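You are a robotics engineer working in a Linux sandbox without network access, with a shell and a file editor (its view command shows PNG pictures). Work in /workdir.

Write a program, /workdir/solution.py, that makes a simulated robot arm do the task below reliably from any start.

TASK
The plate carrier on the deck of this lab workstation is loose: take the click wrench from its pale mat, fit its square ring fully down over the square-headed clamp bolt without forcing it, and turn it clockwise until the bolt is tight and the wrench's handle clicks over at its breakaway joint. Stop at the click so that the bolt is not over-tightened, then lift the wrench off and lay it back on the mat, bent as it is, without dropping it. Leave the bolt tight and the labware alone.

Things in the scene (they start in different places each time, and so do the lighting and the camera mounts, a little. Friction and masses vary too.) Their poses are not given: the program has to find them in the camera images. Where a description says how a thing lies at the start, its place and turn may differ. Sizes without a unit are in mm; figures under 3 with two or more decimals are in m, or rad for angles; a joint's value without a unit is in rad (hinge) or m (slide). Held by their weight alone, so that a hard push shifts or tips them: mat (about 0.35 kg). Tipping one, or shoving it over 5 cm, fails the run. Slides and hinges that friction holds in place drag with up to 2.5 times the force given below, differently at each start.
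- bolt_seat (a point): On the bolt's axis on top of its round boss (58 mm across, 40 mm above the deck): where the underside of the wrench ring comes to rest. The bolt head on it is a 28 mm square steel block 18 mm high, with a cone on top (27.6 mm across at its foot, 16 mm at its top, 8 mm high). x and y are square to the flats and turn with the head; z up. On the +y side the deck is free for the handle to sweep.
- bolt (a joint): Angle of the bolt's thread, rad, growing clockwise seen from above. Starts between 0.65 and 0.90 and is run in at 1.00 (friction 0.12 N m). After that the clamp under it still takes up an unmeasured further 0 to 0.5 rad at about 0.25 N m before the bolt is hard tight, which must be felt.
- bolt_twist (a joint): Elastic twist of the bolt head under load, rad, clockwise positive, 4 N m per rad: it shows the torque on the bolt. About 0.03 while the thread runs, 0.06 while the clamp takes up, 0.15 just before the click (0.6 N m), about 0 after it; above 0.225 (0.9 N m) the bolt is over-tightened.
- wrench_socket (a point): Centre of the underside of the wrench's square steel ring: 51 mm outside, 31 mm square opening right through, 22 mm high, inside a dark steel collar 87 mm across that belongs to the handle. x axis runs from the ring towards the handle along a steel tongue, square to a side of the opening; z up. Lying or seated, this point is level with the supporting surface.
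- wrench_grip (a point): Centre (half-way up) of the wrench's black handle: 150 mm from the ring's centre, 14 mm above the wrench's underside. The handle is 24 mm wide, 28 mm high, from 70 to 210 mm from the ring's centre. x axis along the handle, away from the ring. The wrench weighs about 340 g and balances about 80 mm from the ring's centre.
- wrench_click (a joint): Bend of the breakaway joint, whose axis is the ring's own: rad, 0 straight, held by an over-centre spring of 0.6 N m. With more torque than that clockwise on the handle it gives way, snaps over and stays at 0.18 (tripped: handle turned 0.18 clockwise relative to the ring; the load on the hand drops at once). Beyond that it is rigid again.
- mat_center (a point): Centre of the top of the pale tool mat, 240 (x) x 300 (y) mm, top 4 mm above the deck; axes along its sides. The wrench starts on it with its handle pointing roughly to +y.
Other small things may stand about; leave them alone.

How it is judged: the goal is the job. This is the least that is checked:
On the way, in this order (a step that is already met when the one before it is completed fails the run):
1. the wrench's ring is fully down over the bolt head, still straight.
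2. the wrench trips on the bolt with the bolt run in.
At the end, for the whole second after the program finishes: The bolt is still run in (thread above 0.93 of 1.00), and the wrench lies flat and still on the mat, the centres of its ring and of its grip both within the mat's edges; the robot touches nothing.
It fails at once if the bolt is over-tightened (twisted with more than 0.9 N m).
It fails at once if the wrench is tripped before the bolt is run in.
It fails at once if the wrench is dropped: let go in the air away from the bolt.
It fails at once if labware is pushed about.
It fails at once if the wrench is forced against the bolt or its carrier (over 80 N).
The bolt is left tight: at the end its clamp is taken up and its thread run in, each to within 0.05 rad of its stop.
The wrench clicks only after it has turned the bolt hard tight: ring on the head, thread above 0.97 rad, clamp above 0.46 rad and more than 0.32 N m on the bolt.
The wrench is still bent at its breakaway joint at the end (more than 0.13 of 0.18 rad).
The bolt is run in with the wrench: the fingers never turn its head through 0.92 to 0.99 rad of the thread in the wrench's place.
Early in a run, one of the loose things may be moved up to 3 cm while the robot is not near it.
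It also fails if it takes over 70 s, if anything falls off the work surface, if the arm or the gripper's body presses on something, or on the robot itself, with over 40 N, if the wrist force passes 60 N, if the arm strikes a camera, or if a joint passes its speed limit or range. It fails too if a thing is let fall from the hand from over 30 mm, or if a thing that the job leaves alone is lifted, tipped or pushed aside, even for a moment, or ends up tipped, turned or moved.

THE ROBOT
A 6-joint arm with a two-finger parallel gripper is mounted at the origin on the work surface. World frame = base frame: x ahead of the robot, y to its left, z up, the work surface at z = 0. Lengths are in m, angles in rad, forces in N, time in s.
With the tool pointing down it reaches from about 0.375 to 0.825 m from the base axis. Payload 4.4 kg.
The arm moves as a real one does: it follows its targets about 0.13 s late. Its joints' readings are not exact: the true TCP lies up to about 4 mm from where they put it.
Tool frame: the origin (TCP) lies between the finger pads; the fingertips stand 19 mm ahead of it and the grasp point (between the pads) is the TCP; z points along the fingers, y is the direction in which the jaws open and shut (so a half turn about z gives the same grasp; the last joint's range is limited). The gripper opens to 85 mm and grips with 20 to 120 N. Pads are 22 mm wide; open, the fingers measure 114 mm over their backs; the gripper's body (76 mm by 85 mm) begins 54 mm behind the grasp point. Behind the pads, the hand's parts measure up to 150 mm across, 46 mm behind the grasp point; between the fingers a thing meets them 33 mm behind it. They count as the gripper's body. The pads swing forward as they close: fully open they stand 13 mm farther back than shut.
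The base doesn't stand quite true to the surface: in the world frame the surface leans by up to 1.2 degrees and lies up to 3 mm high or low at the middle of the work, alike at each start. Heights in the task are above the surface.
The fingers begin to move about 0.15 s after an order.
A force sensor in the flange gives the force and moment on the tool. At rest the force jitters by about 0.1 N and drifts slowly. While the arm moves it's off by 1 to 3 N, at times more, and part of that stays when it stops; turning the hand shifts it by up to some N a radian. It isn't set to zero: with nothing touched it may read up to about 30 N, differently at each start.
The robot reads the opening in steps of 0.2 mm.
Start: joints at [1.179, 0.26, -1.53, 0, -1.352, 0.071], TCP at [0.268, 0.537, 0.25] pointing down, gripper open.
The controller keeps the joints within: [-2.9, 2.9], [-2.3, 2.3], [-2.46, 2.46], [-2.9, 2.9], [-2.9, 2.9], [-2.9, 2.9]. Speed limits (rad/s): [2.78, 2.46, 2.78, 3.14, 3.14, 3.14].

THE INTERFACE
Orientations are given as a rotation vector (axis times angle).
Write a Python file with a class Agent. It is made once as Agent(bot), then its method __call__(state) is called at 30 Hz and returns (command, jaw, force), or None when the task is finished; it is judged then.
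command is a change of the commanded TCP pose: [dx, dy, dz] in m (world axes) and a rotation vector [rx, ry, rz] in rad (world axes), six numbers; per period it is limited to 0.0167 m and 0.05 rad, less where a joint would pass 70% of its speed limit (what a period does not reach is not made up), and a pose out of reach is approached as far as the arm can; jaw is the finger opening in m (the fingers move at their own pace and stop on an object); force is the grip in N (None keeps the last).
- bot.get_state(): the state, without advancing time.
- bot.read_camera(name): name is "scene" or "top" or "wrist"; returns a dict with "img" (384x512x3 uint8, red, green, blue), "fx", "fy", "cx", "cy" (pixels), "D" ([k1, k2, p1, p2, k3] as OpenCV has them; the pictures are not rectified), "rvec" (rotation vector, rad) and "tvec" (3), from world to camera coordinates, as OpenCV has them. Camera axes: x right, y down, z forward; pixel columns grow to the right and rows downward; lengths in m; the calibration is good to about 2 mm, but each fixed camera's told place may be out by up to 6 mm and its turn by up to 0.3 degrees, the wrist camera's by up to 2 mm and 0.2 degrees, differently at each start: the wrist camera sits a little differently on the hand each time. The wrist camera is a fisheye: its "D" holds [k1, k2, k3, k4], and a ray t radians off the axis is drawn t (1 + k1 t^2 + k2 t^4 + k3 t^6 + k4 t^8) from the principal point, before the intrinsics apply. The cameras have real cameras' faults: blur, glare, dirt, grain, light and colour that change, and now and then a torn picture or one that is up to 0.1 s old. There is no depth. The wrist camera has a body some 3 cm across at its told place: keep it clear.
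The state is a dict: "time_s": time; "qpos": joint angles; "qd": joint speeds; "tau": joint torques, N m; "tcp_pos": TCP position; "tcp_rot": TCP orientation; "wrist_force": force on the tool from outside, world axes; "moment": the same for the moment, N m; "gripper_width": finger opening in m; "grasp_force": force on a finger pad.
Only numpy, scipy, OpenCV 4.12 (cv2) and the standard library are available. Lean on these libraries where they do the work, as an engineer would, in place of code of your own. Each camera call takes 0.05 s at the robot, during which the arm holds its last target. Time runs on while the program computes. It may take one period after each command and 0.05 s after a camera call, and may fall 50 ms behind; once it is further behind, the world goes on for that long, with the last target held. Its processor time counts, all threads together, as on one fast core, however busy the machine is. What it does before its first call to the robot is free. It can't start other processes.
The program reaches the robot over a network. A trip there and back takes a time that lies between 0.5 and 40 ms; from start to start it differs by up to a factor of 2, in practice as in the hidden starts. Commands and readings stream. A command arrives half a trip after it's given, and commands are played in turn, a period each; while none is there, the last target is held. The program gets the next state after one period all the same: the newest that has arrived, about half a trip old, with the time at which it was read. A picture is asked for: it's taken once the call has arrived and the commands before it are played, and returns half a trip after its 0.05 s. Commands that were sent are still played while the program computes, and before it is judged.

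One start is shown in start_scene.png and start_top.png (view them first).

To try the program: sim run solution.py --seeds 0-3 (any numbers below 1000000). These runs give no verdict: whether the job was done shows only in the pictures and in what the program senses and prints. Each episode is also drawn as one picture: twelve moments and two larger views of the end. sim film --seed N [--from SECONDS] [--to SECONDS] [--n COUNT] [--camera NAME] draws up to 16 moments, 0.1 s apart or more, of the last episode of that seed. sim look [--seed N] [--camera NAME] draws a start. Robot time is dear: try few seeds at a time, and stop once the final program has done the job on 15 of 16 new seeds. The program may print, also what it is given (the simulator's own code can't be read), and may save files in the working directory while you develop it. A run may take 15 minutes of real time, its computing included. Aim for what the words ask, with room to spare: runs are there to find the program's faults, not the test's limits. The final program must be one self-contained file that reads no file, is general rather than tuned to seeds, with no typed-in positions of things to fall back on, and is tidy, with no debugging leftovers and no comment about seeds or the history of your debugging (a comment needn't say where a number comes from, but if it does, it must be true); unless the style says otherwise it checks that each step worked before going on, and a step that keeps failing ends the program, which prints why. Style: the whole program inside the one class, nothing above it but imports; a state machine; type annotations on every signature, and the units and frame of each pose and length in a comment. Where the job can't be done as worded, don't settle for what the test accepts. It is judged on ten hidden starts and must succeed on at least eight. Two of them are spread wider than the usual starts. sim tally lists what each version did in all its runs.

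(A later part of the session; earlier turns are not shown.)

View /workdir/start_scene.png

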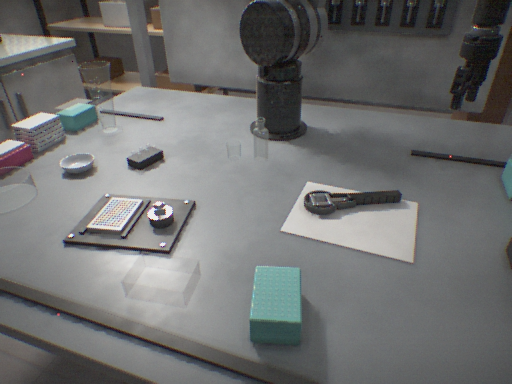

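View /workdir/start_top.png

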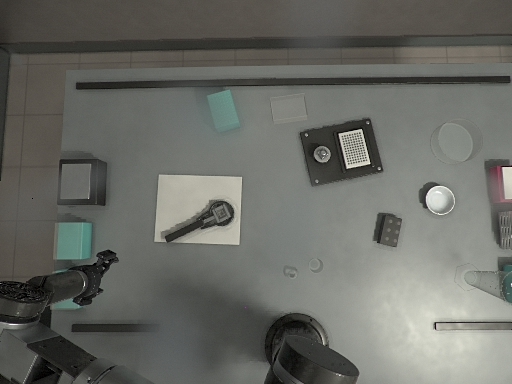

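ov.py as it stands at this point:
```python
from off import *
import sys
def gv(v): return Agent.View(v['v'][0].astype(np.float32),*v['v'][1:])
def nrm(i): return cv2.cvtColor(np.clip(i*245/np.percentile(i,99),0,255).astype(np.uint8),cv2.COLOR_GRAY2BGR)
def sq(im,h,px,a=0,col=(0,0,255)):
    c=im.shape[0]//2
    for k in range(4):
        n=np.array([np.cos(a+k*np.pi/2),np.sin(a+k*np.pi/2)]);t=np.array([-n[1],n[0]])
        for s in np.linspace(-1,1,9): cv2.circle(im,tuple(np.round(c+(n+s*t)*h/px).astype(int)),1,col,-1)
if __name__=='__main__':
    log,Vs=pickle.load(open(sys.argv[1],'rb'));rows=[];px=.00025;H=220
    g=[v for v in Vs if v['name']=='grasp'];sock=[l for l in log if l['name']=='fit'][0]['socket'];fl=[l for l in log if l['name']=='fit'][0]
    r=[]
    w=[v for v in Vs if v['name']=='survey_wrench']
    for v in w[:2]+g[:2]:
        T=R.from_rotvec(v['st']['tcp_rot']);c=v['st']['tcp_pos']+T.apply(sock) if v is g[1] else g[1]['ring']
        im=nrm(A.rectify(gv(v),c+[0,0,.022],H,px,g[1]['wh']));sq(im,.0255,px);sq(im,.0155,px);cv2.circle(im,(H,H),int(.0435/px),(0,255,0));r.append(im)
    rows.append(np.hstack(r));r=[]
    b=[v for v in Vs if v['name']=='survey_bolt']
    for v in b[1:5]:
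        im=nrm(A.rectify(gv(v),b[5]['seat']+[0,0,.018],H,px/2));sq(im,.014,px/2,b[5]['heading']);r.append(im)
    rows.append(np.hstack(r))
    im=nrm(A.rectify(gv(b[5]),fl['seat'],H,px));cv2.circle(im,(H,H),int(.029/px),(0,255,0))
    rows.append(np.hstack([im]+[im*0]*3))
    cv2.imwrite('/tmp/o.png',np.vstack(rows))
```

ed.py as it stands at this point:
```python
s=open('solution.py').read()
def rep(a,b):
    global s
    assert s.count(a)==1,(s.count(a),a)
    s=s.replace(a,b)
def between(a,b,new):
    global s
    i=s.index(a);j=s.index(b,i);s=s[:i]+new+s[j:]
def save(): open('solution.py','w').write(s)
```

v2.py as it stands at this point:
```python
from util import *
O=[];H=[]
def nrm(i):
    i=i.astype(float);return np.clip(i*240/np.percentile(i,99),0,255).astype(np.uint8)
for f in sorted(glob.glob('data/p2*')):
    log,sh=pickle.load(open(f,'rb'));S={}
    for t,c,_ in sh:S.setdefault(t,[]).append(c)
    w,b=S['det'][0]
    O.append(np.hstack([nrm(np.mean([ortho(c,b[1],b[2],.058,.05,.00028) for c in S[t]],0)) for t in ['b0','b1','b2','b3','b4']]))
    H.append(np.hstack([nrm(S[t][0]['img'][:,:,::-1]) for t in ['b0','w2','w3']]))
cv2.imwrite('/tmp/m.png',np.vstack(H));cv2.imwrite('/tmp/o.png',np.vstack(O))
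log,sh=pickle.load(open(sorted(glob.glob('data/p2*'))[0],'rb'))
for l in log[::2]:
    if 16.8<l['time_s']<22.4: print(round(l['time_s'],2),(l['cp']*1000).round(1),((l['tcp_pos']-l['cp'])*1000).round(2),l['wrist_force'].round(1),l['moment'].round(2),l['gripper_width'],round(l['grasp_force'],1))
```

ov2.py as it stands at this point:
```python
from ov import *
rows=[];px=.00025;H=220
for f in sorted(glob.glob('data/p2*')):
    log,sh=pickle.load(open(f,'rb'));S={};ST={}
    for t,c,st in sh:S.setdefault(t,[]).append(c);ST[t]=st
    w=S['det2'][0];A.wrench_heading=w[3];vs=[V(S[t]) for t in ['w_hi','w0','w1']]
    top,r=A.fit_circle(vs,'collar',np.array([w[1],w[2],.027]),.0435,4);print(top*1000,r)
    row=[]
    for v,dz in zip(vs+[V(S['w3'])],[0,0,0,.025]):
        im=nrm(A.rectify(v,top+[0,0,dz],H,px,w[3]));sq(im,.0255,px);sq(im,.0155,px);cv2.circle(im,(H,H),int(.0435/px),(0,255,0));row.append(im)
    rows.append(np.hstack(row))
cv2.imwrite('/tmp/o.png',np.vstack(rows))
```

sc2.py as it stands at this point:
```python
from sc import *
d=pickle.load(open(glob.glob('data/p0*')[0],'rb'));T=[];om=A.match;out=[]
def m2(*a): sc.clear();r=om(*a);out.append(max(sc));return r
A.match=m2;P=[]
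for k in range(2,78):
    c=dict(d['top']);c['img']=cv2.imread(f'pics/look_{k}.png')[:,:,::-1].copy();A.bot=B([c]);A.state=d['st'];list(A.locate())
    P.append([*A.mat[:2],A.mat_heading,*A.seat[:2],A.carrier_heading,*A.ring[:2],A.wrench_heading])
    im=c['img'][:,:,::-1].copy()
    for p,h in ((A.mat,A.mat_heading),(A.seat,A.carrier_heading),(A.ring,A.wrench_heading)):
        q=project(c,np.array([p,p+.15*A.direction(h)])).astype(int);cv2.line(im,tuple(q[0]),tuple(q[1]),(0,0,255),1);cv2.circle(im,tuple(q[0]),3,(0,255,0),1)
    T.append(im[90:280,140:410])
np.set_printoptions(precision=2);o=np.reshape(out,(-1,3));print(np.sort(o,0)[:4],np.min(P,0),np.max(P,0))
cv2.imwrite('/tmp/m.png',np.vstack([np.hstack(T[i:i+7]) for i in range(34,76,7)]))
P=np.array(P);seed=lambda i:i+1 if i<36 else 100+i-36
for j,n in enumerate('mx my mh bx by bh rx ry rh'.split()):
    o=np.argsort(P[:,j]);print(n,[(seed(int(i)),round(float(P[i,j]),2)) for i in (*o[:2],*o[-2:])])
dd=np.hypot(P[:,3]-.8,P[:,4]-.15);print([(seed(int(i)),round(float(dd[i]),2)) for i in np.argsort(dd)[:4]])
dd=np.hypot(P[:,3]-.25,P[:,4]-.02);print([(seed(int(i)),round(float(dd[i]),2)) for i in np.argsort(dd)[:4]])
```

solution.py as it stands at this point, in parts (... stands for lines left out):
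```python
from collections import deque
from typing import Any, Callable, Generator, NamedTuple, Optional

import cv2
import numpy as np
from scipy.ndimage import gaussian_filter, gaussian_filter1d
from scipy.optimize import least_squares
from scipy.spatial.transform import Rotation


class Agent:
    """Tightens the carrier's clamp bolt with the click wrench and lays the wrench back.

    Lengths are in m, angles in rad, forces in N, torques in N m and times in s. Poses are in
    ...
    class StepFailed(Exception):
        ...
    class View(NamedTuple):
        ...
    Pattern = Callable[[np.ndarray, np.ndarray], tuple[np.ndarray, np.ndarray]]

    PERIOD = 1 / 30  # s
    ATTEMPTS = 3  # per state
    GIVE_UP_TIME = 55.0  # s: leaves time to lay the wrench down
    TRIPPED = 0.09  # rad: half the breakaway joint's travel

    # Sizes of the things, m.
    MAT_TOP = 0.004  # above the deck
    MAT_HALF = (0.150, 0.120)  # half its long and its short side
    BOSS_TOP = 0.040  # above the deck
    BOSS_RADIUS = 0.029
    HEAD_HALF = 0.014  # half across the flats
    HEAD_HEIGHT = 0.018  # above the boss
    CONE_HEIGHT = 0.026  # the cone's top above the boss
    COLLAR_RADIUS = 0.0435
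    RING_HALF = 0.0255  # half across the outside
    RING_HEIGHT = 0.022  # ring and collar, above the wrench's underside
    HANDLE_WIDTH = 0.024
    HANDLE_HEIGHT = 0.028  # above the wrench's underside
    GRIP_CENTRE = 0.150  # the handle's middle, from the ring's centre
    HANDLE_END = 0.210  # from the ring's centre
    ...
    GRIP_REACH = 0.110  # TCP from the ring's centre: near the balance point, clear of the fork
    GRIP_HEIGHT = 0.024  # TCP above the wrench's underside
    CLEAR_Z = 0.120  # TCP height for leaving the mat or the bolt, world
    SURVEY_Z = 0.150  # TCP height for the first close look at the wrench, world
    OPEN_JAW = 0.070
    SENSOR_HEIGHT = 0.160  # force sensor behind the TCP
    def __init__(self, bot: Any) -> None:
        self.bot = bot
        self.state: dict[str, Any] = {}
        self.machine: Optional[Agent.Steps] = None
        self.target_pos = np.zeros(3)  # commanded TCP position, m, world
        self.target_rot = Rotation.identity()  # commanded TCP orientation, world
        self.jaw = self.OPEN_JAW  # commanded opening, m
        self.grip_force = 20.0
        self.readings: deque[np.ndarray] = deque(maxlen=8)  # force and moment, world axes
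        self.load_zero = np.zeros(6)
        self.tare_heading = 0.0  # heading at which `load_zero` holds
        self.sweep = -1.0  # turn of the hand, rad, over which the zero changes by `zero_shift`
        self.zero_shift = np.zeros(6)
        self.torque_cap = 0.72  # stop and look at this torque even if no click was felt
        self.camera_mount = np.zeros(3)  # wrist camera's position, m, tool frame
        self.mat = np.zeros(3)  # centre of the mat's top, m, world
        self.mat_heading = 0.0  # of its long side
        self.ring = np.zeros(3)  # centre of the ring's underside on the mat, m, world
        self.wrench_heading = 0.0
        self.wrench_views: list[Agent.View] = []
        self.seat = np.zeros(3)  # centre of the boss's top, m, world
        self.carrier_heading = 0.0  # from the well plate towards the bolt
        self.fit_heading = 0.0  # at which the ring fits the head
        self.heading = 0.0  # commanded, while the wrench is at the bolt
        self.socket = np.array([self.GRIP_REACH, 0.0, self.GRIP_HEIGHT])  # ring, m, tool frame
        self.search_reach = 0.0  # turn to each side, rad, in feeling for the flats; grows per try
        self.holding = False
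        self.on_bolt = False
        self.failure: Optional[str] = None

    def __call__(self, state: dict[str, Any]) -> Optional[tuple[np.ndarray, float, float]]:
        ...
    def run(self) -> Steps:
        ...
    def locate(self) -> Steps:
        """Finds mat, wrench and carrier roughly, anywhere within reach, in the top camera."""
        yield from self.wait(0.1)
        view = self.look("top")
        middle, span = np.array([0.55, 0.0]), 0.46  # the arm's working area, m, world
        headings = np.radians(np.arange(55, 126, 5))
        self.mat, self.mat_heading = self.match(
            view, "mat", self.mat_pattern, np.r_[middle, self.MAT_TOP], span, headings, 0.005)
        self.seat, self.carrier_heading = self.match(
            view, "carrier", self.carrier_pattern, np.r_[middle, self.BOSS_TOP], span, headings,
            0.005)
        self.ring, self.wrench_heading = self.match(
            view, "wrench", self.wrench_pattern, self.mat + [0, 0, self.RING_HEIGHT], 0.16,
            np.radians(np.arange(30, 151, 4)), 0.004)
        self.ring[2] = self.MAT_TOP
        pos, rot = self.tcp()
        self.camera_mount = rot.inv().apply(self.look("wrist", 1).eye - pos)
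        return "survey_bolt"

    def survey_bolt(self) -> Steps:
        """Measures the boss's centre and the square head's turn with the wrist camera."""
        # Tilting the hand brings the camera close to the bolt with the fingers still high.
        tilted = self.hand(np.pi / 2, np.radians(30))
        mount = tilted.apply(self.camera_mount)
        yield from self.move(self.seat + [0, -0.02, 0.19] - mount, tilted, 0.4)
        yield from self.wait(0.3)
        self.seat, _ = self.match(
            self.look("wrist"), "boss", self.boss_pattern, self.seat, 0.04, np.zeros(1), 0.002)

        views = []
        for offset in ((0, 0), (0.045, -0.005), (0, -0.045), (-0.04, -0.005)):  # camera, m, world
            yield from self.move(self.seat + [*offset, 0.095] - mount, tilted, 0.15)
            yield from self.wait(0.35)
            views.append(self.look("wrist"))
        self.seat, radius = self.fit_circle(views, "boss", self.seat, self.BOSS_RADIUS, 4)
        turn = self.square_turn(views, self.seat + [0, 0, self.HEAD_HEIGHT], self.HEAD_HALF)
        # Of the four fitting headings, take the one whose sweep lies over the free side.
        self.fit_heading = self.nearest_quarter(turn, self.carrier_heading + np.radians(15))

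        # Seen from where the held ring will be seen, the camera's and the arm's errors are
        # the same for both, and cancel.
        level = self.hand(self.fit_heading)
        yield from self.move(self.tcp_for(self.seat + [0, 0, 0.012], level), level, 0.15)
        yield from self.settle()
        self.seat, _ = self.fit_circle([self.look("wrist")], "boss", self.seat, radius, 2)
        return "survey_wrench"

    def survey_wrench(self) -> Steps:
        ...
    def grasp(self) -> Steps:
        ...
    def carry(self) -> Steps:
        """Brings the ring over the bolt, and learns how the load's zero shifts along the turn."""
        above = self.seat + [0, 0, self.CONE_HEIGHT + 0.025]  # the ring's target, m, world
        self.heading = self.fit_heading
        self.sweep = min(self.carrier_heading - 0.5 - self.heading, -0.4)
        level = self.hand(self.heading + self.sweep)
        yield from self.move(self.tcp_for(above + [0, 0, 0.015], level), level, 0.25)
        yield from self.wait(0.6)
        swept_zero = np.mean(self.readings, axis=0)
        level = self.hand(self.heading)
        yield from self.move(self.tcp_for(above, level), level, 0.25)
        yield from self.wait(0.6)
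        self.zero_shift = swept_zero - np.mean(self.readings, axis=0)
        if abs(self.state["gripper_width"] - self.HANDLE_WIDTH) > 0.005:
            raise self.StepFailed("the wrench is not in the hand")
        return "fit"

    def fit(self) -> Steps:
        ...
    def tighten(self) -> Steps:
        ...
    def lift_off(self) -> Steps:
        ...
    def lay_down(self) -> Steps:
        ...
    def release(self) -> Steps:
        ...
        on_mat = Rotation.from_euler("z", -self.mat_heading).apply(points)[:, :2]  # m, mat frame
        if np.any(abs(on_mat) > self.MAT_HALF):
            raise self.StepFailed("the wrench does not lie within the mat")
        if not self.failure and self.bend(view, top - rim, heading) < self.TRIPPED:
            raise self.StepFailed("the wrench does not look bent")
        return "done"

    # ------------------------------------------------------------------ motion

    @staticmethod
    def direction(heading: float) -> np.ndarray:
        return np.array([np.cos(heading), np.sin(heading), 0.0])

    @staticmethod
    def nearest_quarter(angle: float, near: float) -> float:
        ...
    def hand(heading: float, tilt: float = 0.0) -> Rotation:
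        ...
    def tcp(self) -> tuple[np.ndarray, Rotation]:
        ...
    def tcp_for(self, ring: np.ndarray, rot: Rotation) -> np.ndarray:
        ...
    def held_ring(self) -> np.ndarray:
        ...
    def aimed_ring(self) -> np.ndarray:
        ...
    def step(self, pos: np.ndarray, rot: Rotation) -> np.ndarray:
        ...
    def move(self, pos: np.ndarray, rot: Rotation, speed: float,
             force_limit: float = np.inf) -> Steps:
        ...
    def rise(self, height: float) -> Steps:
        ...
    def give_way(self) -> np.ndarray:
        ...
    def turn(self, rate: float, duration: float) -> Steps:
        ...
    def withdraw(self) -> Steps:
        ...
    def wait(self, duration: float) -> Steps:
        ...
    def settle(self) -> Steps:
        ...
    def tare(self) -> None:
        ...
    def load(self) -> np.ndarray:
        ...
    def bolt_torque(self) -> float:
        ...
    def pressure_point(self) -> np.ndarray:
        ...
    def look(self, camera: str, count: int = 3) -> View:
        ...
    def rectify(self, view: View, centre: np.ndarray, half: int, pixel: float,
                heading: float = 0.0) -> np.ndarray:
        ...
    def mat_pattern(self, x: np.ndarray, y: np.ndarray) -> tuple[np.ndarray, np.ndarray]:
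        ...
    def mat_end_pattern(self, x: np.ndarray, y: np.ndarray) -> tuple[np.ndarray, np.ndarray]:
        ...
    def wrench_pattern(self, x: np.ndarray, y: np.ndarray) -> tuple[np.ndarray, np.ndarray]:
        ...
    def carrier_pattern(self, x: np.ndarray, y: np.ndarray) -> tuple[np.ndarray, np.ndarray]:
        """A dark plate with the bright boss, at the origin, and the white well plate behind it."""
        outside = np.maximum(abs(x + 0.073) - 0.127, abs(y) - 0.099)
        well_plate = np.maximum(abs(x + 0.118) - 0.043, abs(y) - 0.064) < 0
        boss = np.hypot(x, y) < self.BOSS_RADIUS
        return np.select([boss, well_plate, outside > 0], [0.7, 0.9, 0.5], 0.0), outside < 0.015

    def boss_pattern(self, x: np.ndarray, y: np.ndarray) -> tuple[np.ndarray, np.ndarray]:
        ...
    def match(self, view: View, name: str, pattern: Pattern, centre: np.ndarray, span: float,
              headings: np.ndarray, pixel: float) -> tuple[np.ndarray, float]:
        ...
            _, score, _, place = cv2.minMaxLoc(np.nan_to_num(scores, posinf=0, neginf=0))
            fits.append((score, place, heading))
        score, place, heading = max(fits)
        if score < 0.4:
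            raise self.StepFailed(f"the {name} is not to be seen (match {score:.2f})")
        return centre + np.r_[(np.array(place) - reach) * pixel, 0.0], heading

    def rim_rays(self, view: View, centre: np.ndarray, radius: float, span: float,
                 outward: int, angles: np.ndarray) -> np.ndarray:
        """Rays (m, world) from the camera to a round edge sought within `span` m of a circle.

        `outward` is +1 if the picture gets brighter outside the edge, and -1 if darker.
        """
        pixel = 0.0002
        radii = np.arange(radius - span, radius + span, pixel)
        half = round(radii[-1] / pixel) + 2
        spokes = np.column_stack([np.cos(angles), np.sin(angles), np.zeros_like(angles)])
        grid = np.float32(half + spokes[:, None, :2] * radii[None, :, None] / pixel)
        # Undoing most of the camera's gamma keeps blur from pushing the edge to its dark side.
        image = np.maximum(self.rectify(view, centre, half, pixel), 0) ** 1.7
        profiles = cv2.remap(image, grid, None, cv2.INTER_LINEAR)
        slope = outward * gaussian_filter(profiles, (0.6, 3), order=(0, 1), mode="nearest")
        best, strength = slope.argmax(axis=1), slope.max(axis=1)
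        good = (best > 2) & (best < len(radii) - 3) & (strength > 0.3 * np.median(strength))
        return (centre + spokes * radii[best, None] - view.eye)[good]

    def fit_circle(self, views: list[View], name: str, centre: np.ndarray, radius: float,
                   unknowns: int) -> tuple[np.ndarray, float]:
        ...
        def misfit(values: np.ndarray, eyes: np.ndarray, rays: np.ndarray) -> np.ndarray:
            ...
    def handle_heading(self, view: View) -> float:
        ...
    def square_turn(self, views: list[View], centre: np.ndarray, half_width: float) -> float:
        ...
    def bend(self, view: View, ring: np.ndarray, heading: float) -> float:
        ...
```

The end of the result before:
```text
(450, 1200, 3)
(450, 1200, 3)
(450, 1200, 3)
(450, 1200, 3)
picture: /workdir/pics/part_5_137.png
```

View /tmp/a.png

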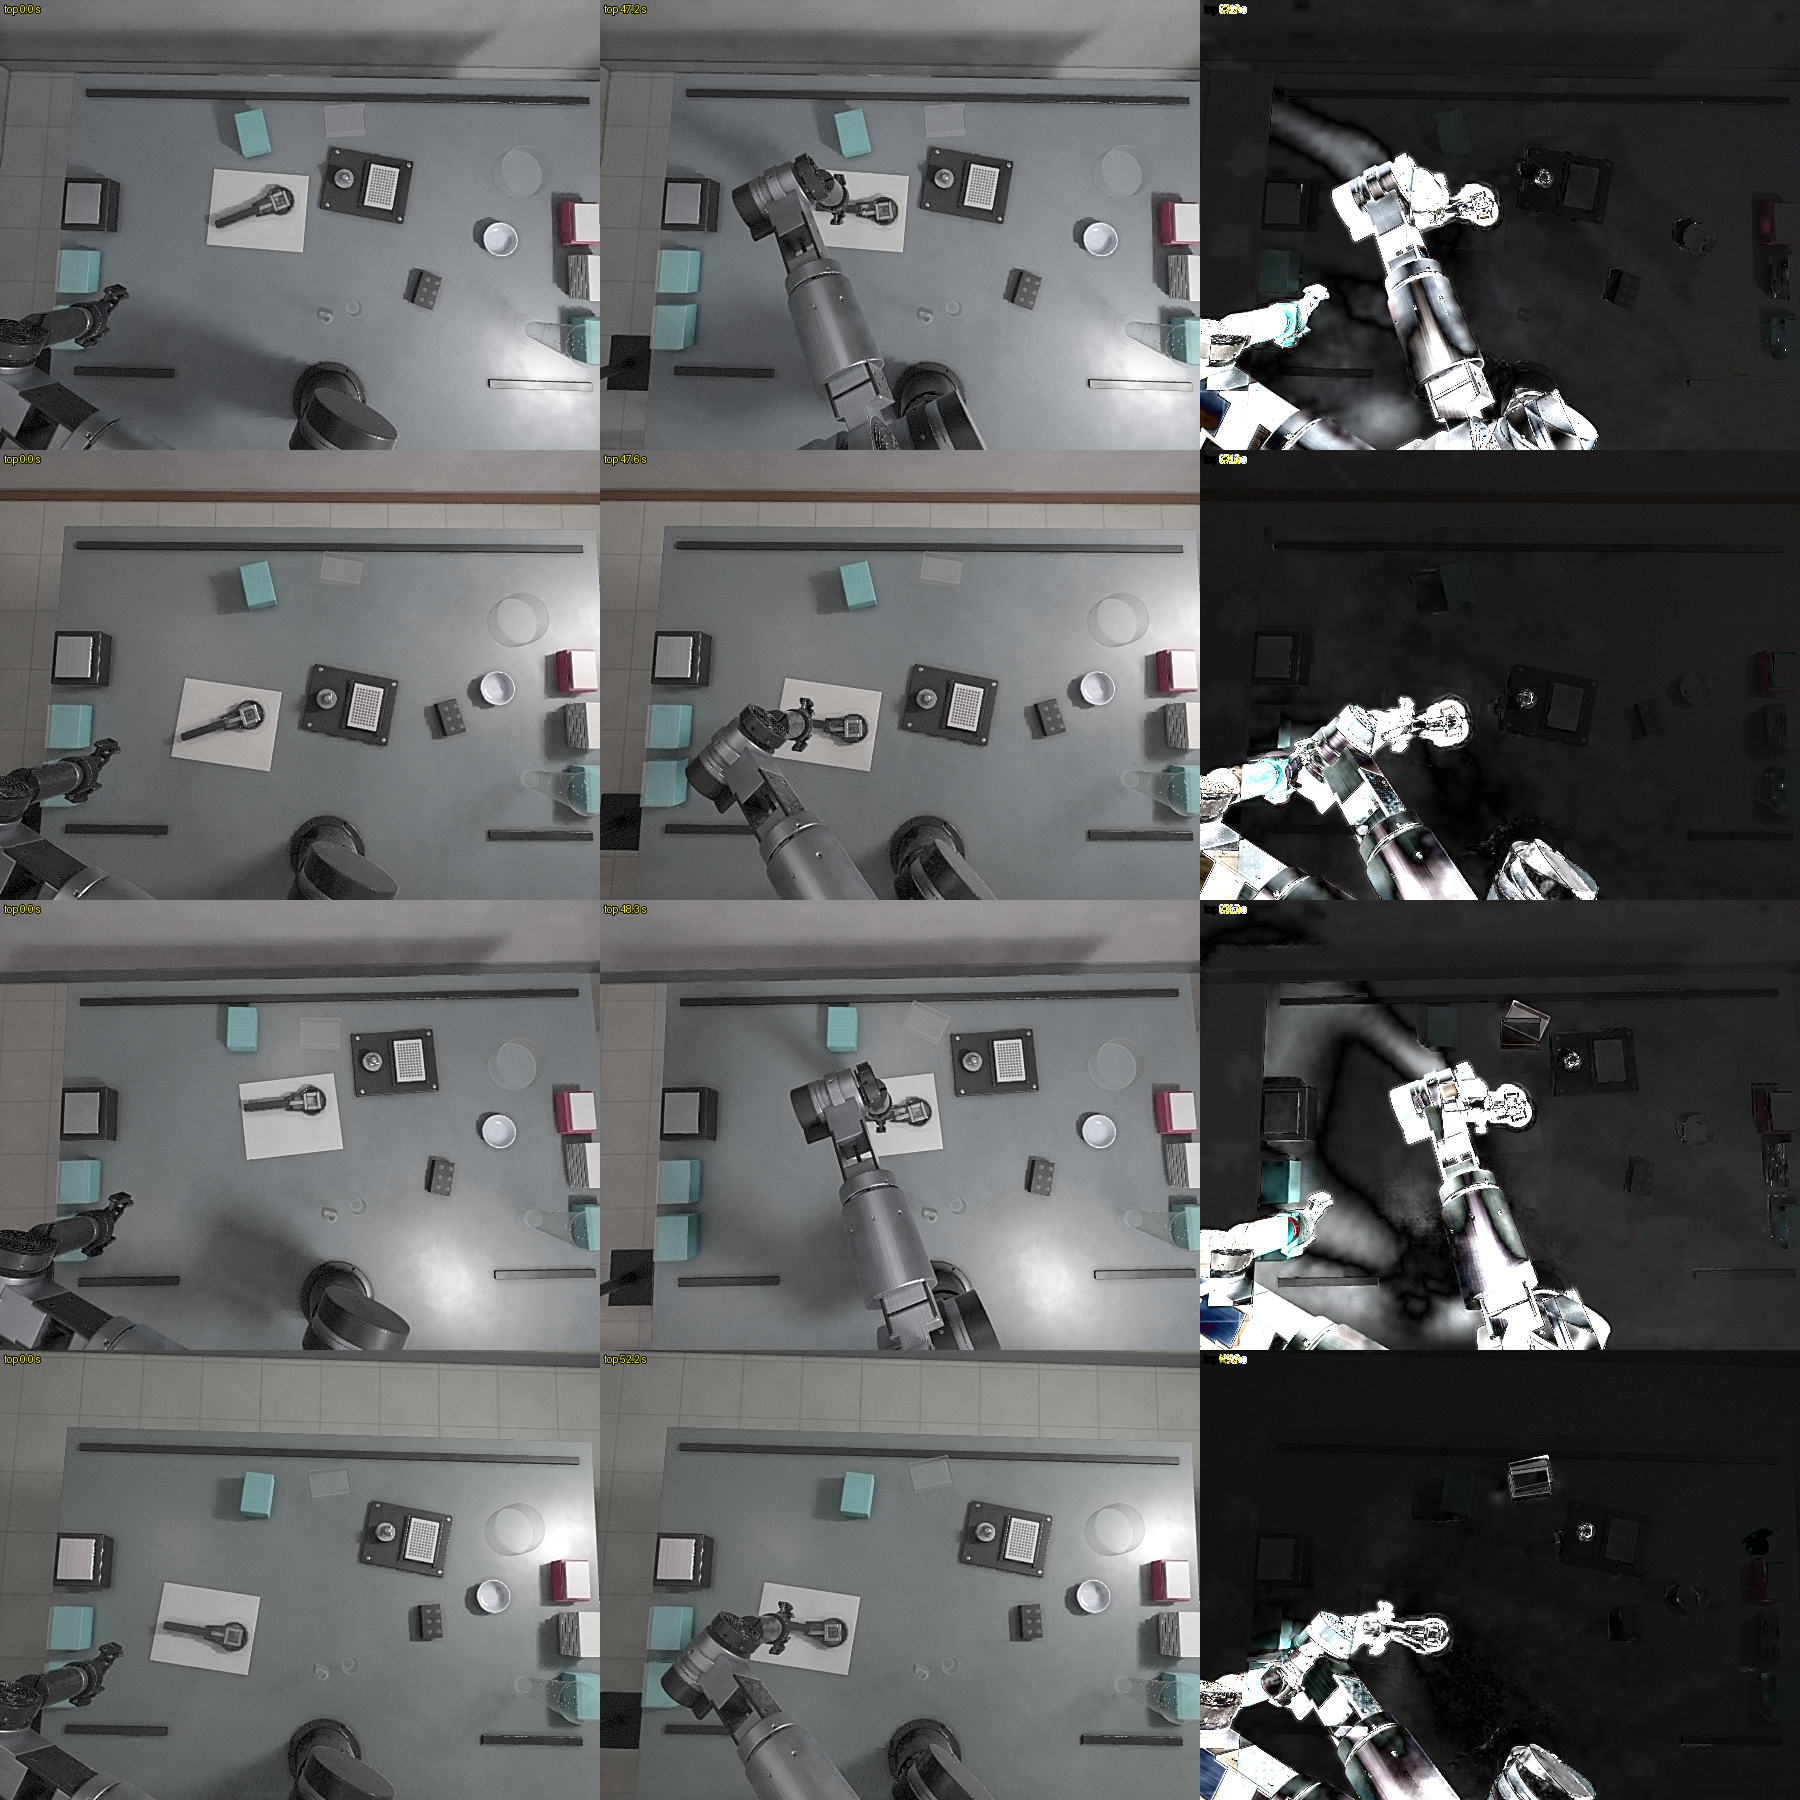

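```bash
cd /workdir; mkdir -p snaps; cat > probe3.py <<'E'
import pickle, time, os
class Agent:
    def __init__(s,bot): s.bot=bot
    def __call__(s,st):
        pickle.dump(([s.bot.read_camera('top') for _ in range(3)],st),open(f'snaps/{time.time():.3f}_{os.getpid()}.pkl','wb'))
E
sim run probe3.py --seeds 120-139 | tail -1; cat > snap.py <<'E'
from ov import *
from scipy.ndimage import gaussian_gradient_magnitude as ggm
T=[];E=[];px=.003;H=150;C=np.array([.55,-.05,.02])
for f in sorted(glob.glob('snaps/*')):
    cs,st=pickle.load(open(f,'rb'));A.bot=B(cs);A.state=st;list(A.locate());v=V(cs)
    im=np.log(A.rectify(v,C,H,px).clip(0)+15);e=ggm(im,1.2)
    ax=np.arange(-H,H+1)*px;X,Y=np.meshgrid(ax+C[0],ax+C[1])
    def loc(p,h): return (X-p[0])*np.cos(h)+(Y-p[1])*np.sin(h),-(X-p[0])*np.sin(h)+(Y-p[1])*np.cos(h)
    x,y=loc(A.mat,A.mat_heading);m=np.maximum(abs(x)-.15,abs(y)-.12)<.025
    x,y=loc(A.seat,A.carrier_heading);m|=np.maximum(abs(x+.073)-.127,abs(y)-.099)<.025
    e[m]=0;E.append(np.clip(e/np.median(e)/8,0,1));t=cv2.cvtColor(np.uint8(np.clip(e/.06,0,1)*255),cv2.COLOR_GRAY2BGR)
    p=tuple(np.int32((A.seat-C)[:2]/px+H));c=np.degrees(A.carrier_heading)
    cv2.ellipse(t,p,(70,70),0,c-32,c+34,(0,255,0));cv2.ellipse(t,p,(70,70),0,c+58,c+124,(0,0,255));T.append(t);print(A.seat*1000,round(c),np.median(e).round(4))
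cv2.imwrite('/tmp/m.png',np.vstack([np.hstack(T[i:i+5]) for i in range(0,20,5)]))
o=cv2.cvtColor(cv2.resize(np.uint8(np.sqrt(np.mean(np.square(E),0))*255),None,fx=3,fy=3),cv2.COLOR_GRAY2BGR)
for g in np.arange(.2,1,.1):
    k=int(((g-C[0])/px+H)*3);cv2.line(o,(k,0),(k,900),(0,120,0));cv2.putText(o,f'{g:.1f}',(k,12),0,.5,(0,255,255))
for g in np.arange(-.4,.4,.1):
    k=int(((g-C[1])/px+H)*3);cv2.line(o,(0,k),(900,k),(0,120,0));cv2.putText(o,f'{g:.1f}',(0,k),0,.5,(0,255,255))
cv2.imwrite('/tmp/o.png',o)
E
python3 snap.py
```

View /tmp/m.png

View /tmp/o.png

```text
20 run
[ 515. -210.   40.] 95 0.0053
[ 675. -155.   40.] 90 0.0034
[ 605. -150.   40.] 85 0.002
[650. -40.  40.] 85 0.0044
[ 575. -110.   40.] 100 0.0026
[ 565. -135.   40.] 85 0.0025
[ 705. -145.   40.] 95 0.0027
[ 585. -125.   40.] 100 0.0024
[540.  -5.  40.] 100 0.0045
[ 595. -170.   40.] 85 0.003
[ 645. -110.   40.] 90 0.0026
[ 510. -165.   40.] 80 0.0025
[550. -25.  40.] 90 0.0026
[530. -55.  40.] 100 0.0034
[590. -65.  40.] 95 0.0073
[ 570. -185.   40.] 100 0.0024
[ 695. -120.   40.] 95 0.0031
[625. -40.  40.] 85 0.0028
[ 675. -170.   40.] 80 0.0029
[545.   5.  40.] 100 0.0038
```

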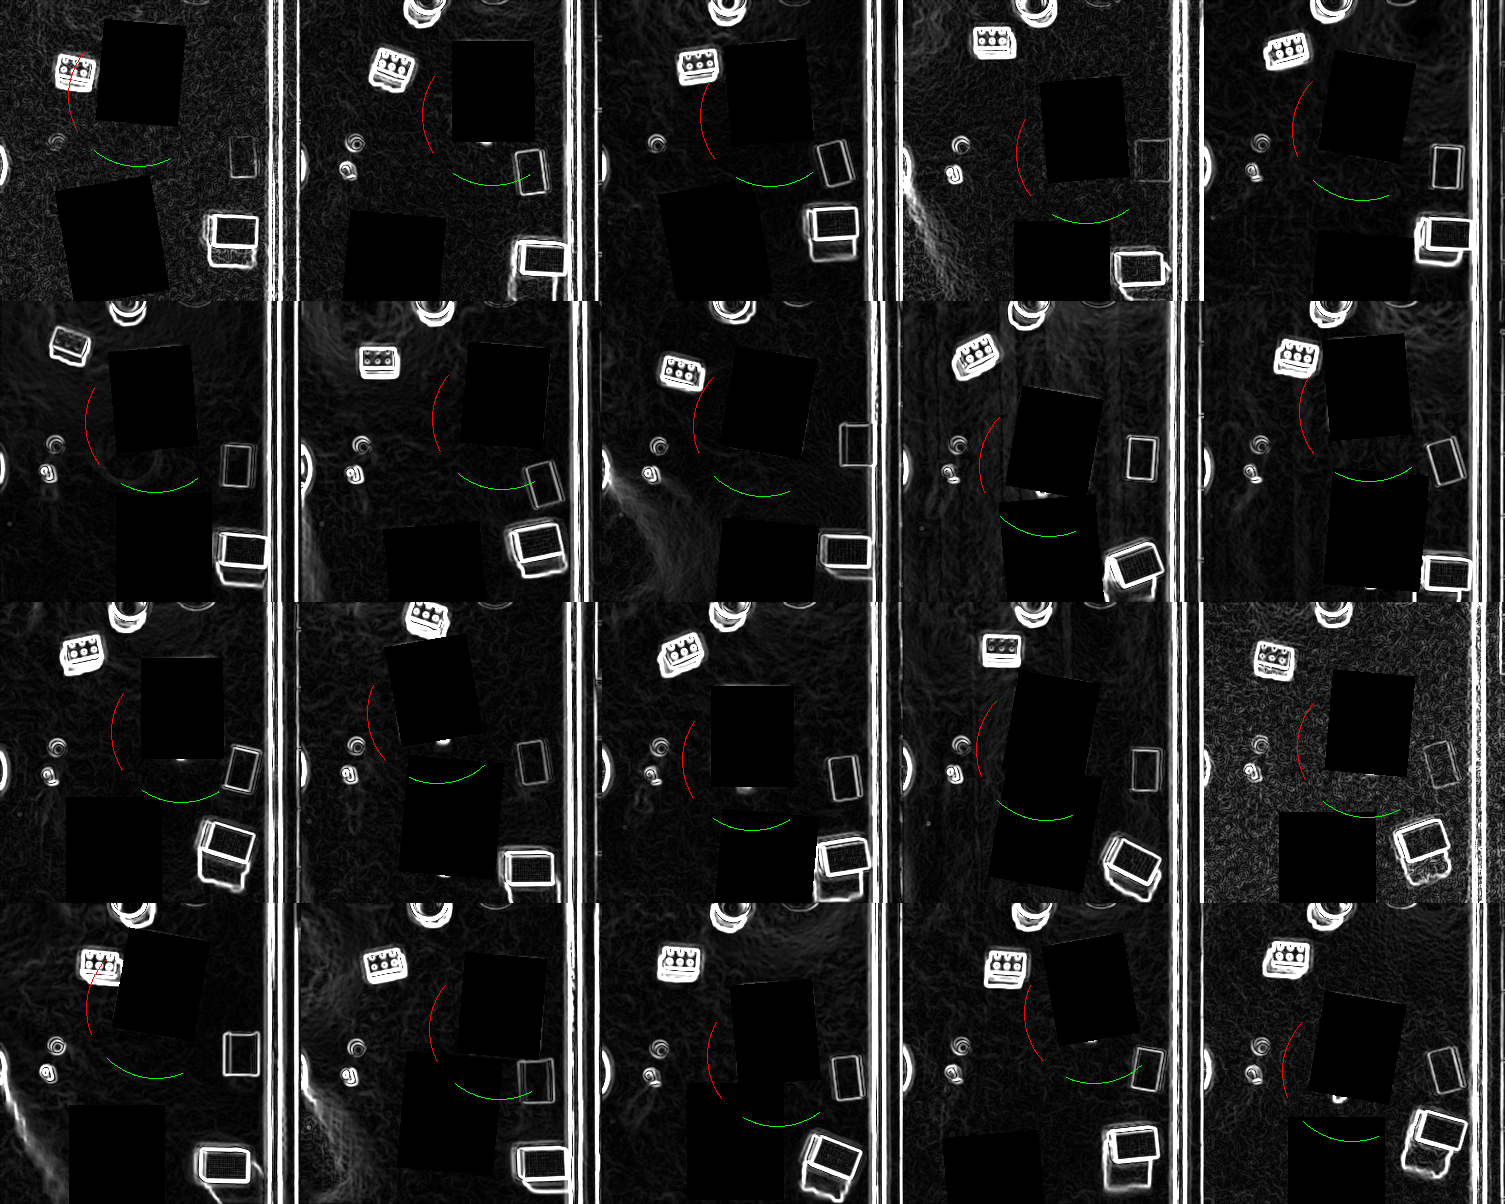

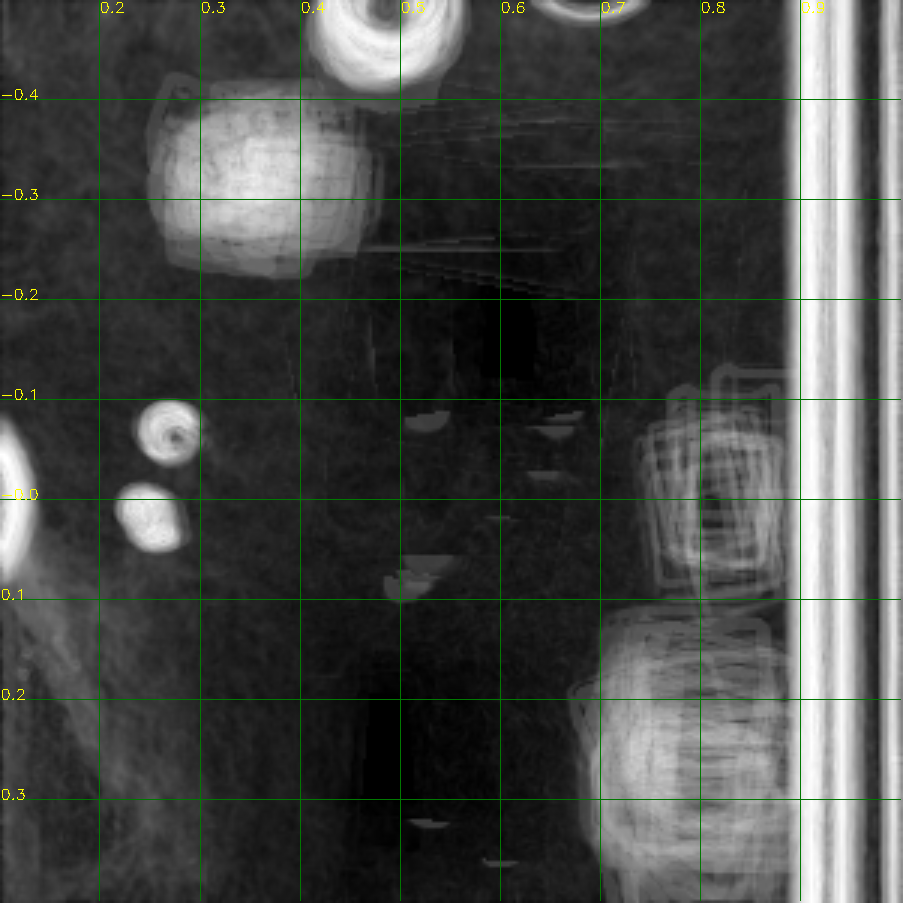

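```bash
cd /workdir; python3 - <<'E'
from ed import *
rep('''from scipy.ndimage import gaussian_filter, gaussian_filter1d
''','''from scipy.ndimage import gaussian_filter, gaussian_filter1d, gaussian_gradient_magnitude, label
''')
rep('''from scipy.spatial.transform''','''from scipy.spatial.distance import cdist
from scipy.spatial.transform''')
rep('''    # Sizes of the things, m.
''','''    WORK_MIDDLE = (0.55, 0.0)  # middle of the arm's working area, m, world
    WORK_BAND = (0.30, 0.76)  # m from the base's axis: where the handle's end had best stay

    # Sizes of the things, m.
''')
rep('''        self.fit_heading = 0.0  # at which the ring fits the head
''','''        self.clutter = np.zeros((0, 2))  # points on the outlines of other things, m, world
        self.fit_heading = 0.0  # at which the ring fits the head
        self.click_heading = 0.0  # about where the turn will end
''')
rep('''        middle, span = np.array([0.55, 0.0]), 0.46  # the arm's working area, m, world
''','''        middle, span = self.WORK_MIDDLE, 0.46  # m, world
''')
rep('''        self.ring[2] = self.MAT_TOP
''','''        self.ring[2] = self.MAT_TOP
        self.clutter = self.find_clutter(view)
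''')
between('''        # Tilting the hand brings''','''        self.seat, _ = self.match(''','''        # Tilting the hand brings the camera close to the bolt with the fingers still high. They
        # point to the free side, and towards the middle of the working area.
        heading = np.arctan2(0.2, self.WORK_MIDDLE[0] - self.seat[0])
        along, across = self.direction(heading), self.direction(heading + np.pi / 2)
        tilted = self.hand(heading, np.radians(30))
        mount = tilted.apply(self.camera_mount)
        yield from self.move(self.seat - 0.02 * along + [0, 0, 0.19] - mount, tilted, 0.4)
        yield from self.wait(0.3)
''')
between('''        for offset in ((0, 0)''','''            yield from self.wait(0.35)''','''        for ahead, aside in ((0, 0), (-0.005, -0.045), (-0.045, 0), (-0.005, 0.04)):  # m
            eye = self.seat + ahead * along + aside * across + [0, 0, 0.095]  # m, world
            yield from self.move(eye - mount, tilted, 0.15)
''')
between('''        # Of the four fitting''','''
        # Seen from where''','''        self.fit_heading, self.click_heading = self.choose_sweep(turn)
''')
rep("self.sweep = min(self.carrier_heading - 0.5 - self.heading, -0.4)","self.sweep = self.click_heading - self.heading")
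rep('''    # ------------------------------------------------------------------ motion
''','''    # ------------------------------------------------------------------ planning

    def choose_sweep(self, turn: float) -> tuple[float, float]:
        """First and last heading of the turn, for a head whose flats face `turn`.

        The ring fits every quarter turn. The sweep on the carrier's free side is taken, unless
        the next one, towards the base, leaves the handle more room.
        """
        first = self.nearest_quarter(turn, self.carrier_heading + np.radians(15))
        last = min(self.carrier_heading - 0.6, first - 0.4)
        if self.room(first + np.pi / 2, last + np.pi / 2) > self.room(first, last):
            return first + np.pi / 2, last + np.pi / 2
        return first, last

    def room(self, first: float, last: float) -> float:
        """The handle's clearance (m, 0.04 at most) as it sweeps between two headings."""
        spokes = np.array([self.direction(h)[:2] for h in np.linspace(first, last, 25)])
        radii = np.linspace(self.GRIP_REACH, self.HANDLE_END, 11)[:, None, None]
        swept = self.seat[:2] + radii * spokes  # m, world
        seen = cdist(swept.reshape(-1, 2), self.clutter).min(initial=1.0) - self.HANDLE_WIDTH / 2
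        # Clear labware may not show in the picture, so the rim of the working area is suspect.
        reach = np.linalg.norm(swept[-1], axis=1)
        inside = min(reach.min() - self.WORK_BAND[0], self.WORK_BAND[1] - reach.max())
        return float(min(seen, np.clip(inside, 0.01, 0.04)))

    # ------------------------------------------------------------------ motion
''')
rep('''    def rim_rays(''','''    def find_clutter(self, view: View) -> np.ndarray:
        """Points (x, y; m, world) on the outlines of whatever else stands around the bolt."""
        pixel, half = 0.003, 100
        image = np.log(np.maximum(self.rectify(view, self.seat, half, pixel), 0) + 15)
        edges = gaussian_gradient_magnitude(image, 1.2)
        points = self.seat[:2] + (np.dstack(np.indices(image.shape)[::-1]) - half) * pixel

        def own(origin: np.ndarray, heading: float) -> np.ndarray:
            cos, sin = np.cos(heading), np.sin(heading)
            return (points - origin[:2]) @ [[cos, -sin], [sin, cos]]  # m, the thing's own frame

        on_carrier = own(self.seat, self.carrier_heading) - [self.CARRIER_CENTRE, 0]
        deck = np.linalg.norm(points - self.seat[:2], axis=2) > 0.11  # past the boss's shadow
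        deck &= (abs(on_carrier) - self.CARRIER_HALF).max(axis=2) > 0.025
        deck &= (abs(own(self.mat, self.mat_heading)) - self.MAT_HALF).max(axis=2) > 0.025
        blobs, _ = label(deck & (edges > max(3 * np.median(edges[deck]), 0.012)), np.ones((3, 3)))
        return points[(blobs > 0) & (np.bincount(blobs.ravel())[blobs] >= 15)]

    def rim_rays(''')
rep("np.maximum(abs(x + 0.073) - 0.127, abs(y) - 0.099)","np.maximum(abs(x - self.CARRIER_CENTRE) - self.CARRIER_HALF[0],\n                             abs(y) - self.CARRIER_HALF[1])")
rep('''    BOSS_TOP =''','''    CARRIER_HALF = (0.127, 0.099)  # likewise
    CARRIER_CENTRE = -0.073  # from the bolt, along the carrier's heading
    BOSS_TOP =''')
save()
E
cat > snap2.py <<'E'
from ov import *
T=[];px=.003;H=110
d=pickle.load(open(glob.glob('data/p0*')[0],'rb'))
def looks():
    for k in range(2,22):
        c=dict(d['top']);c['img']=cv2.imread(f'pics/look_{k}.png')[:,:,::-1].copy();yield [c],d['st']
for cs,st in [pickle.load(open(f,'rb')) for f in sorted(glob.glob('snaps/*'))]+list(looks()):
    A.bot=B(cs);A.state=st;list(A.locate());t=nrm(A.rectify(V(cs),A.seat,H,px))
    for p in A.clutter:
        q=np.int32(np.round((p-A.seat[:2])/px+H));t[q[1],q[0]]=(0,0,255)
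    f0=A.carrier_heading+np.radians(28);f,l=A.choose_sweep(f0);l0=A.carrier_heading-.6
    cv2.ellipse(t,(H,H),(70,70),0,np.degrees(l),np.degrees(f),(0,255,0),2)
    cv2.putText(t,f'{A.seat[0]:.2f} {A.room(f0,l0)*1000:.0f} {A.room(f0+np.pi/2,l0+np.pi/2)*1000:.0f}',(2,14),0,.5,(255,255,0),2);T.append(t)
cv2.imwrite('/tmp/m.png',np.vstack([np.hstack(T[i:i+8]) for i in range(0,40,8)]))
E
python3 snap2.py; awk 'length>100' solution.py
```

View /tmp/m.png

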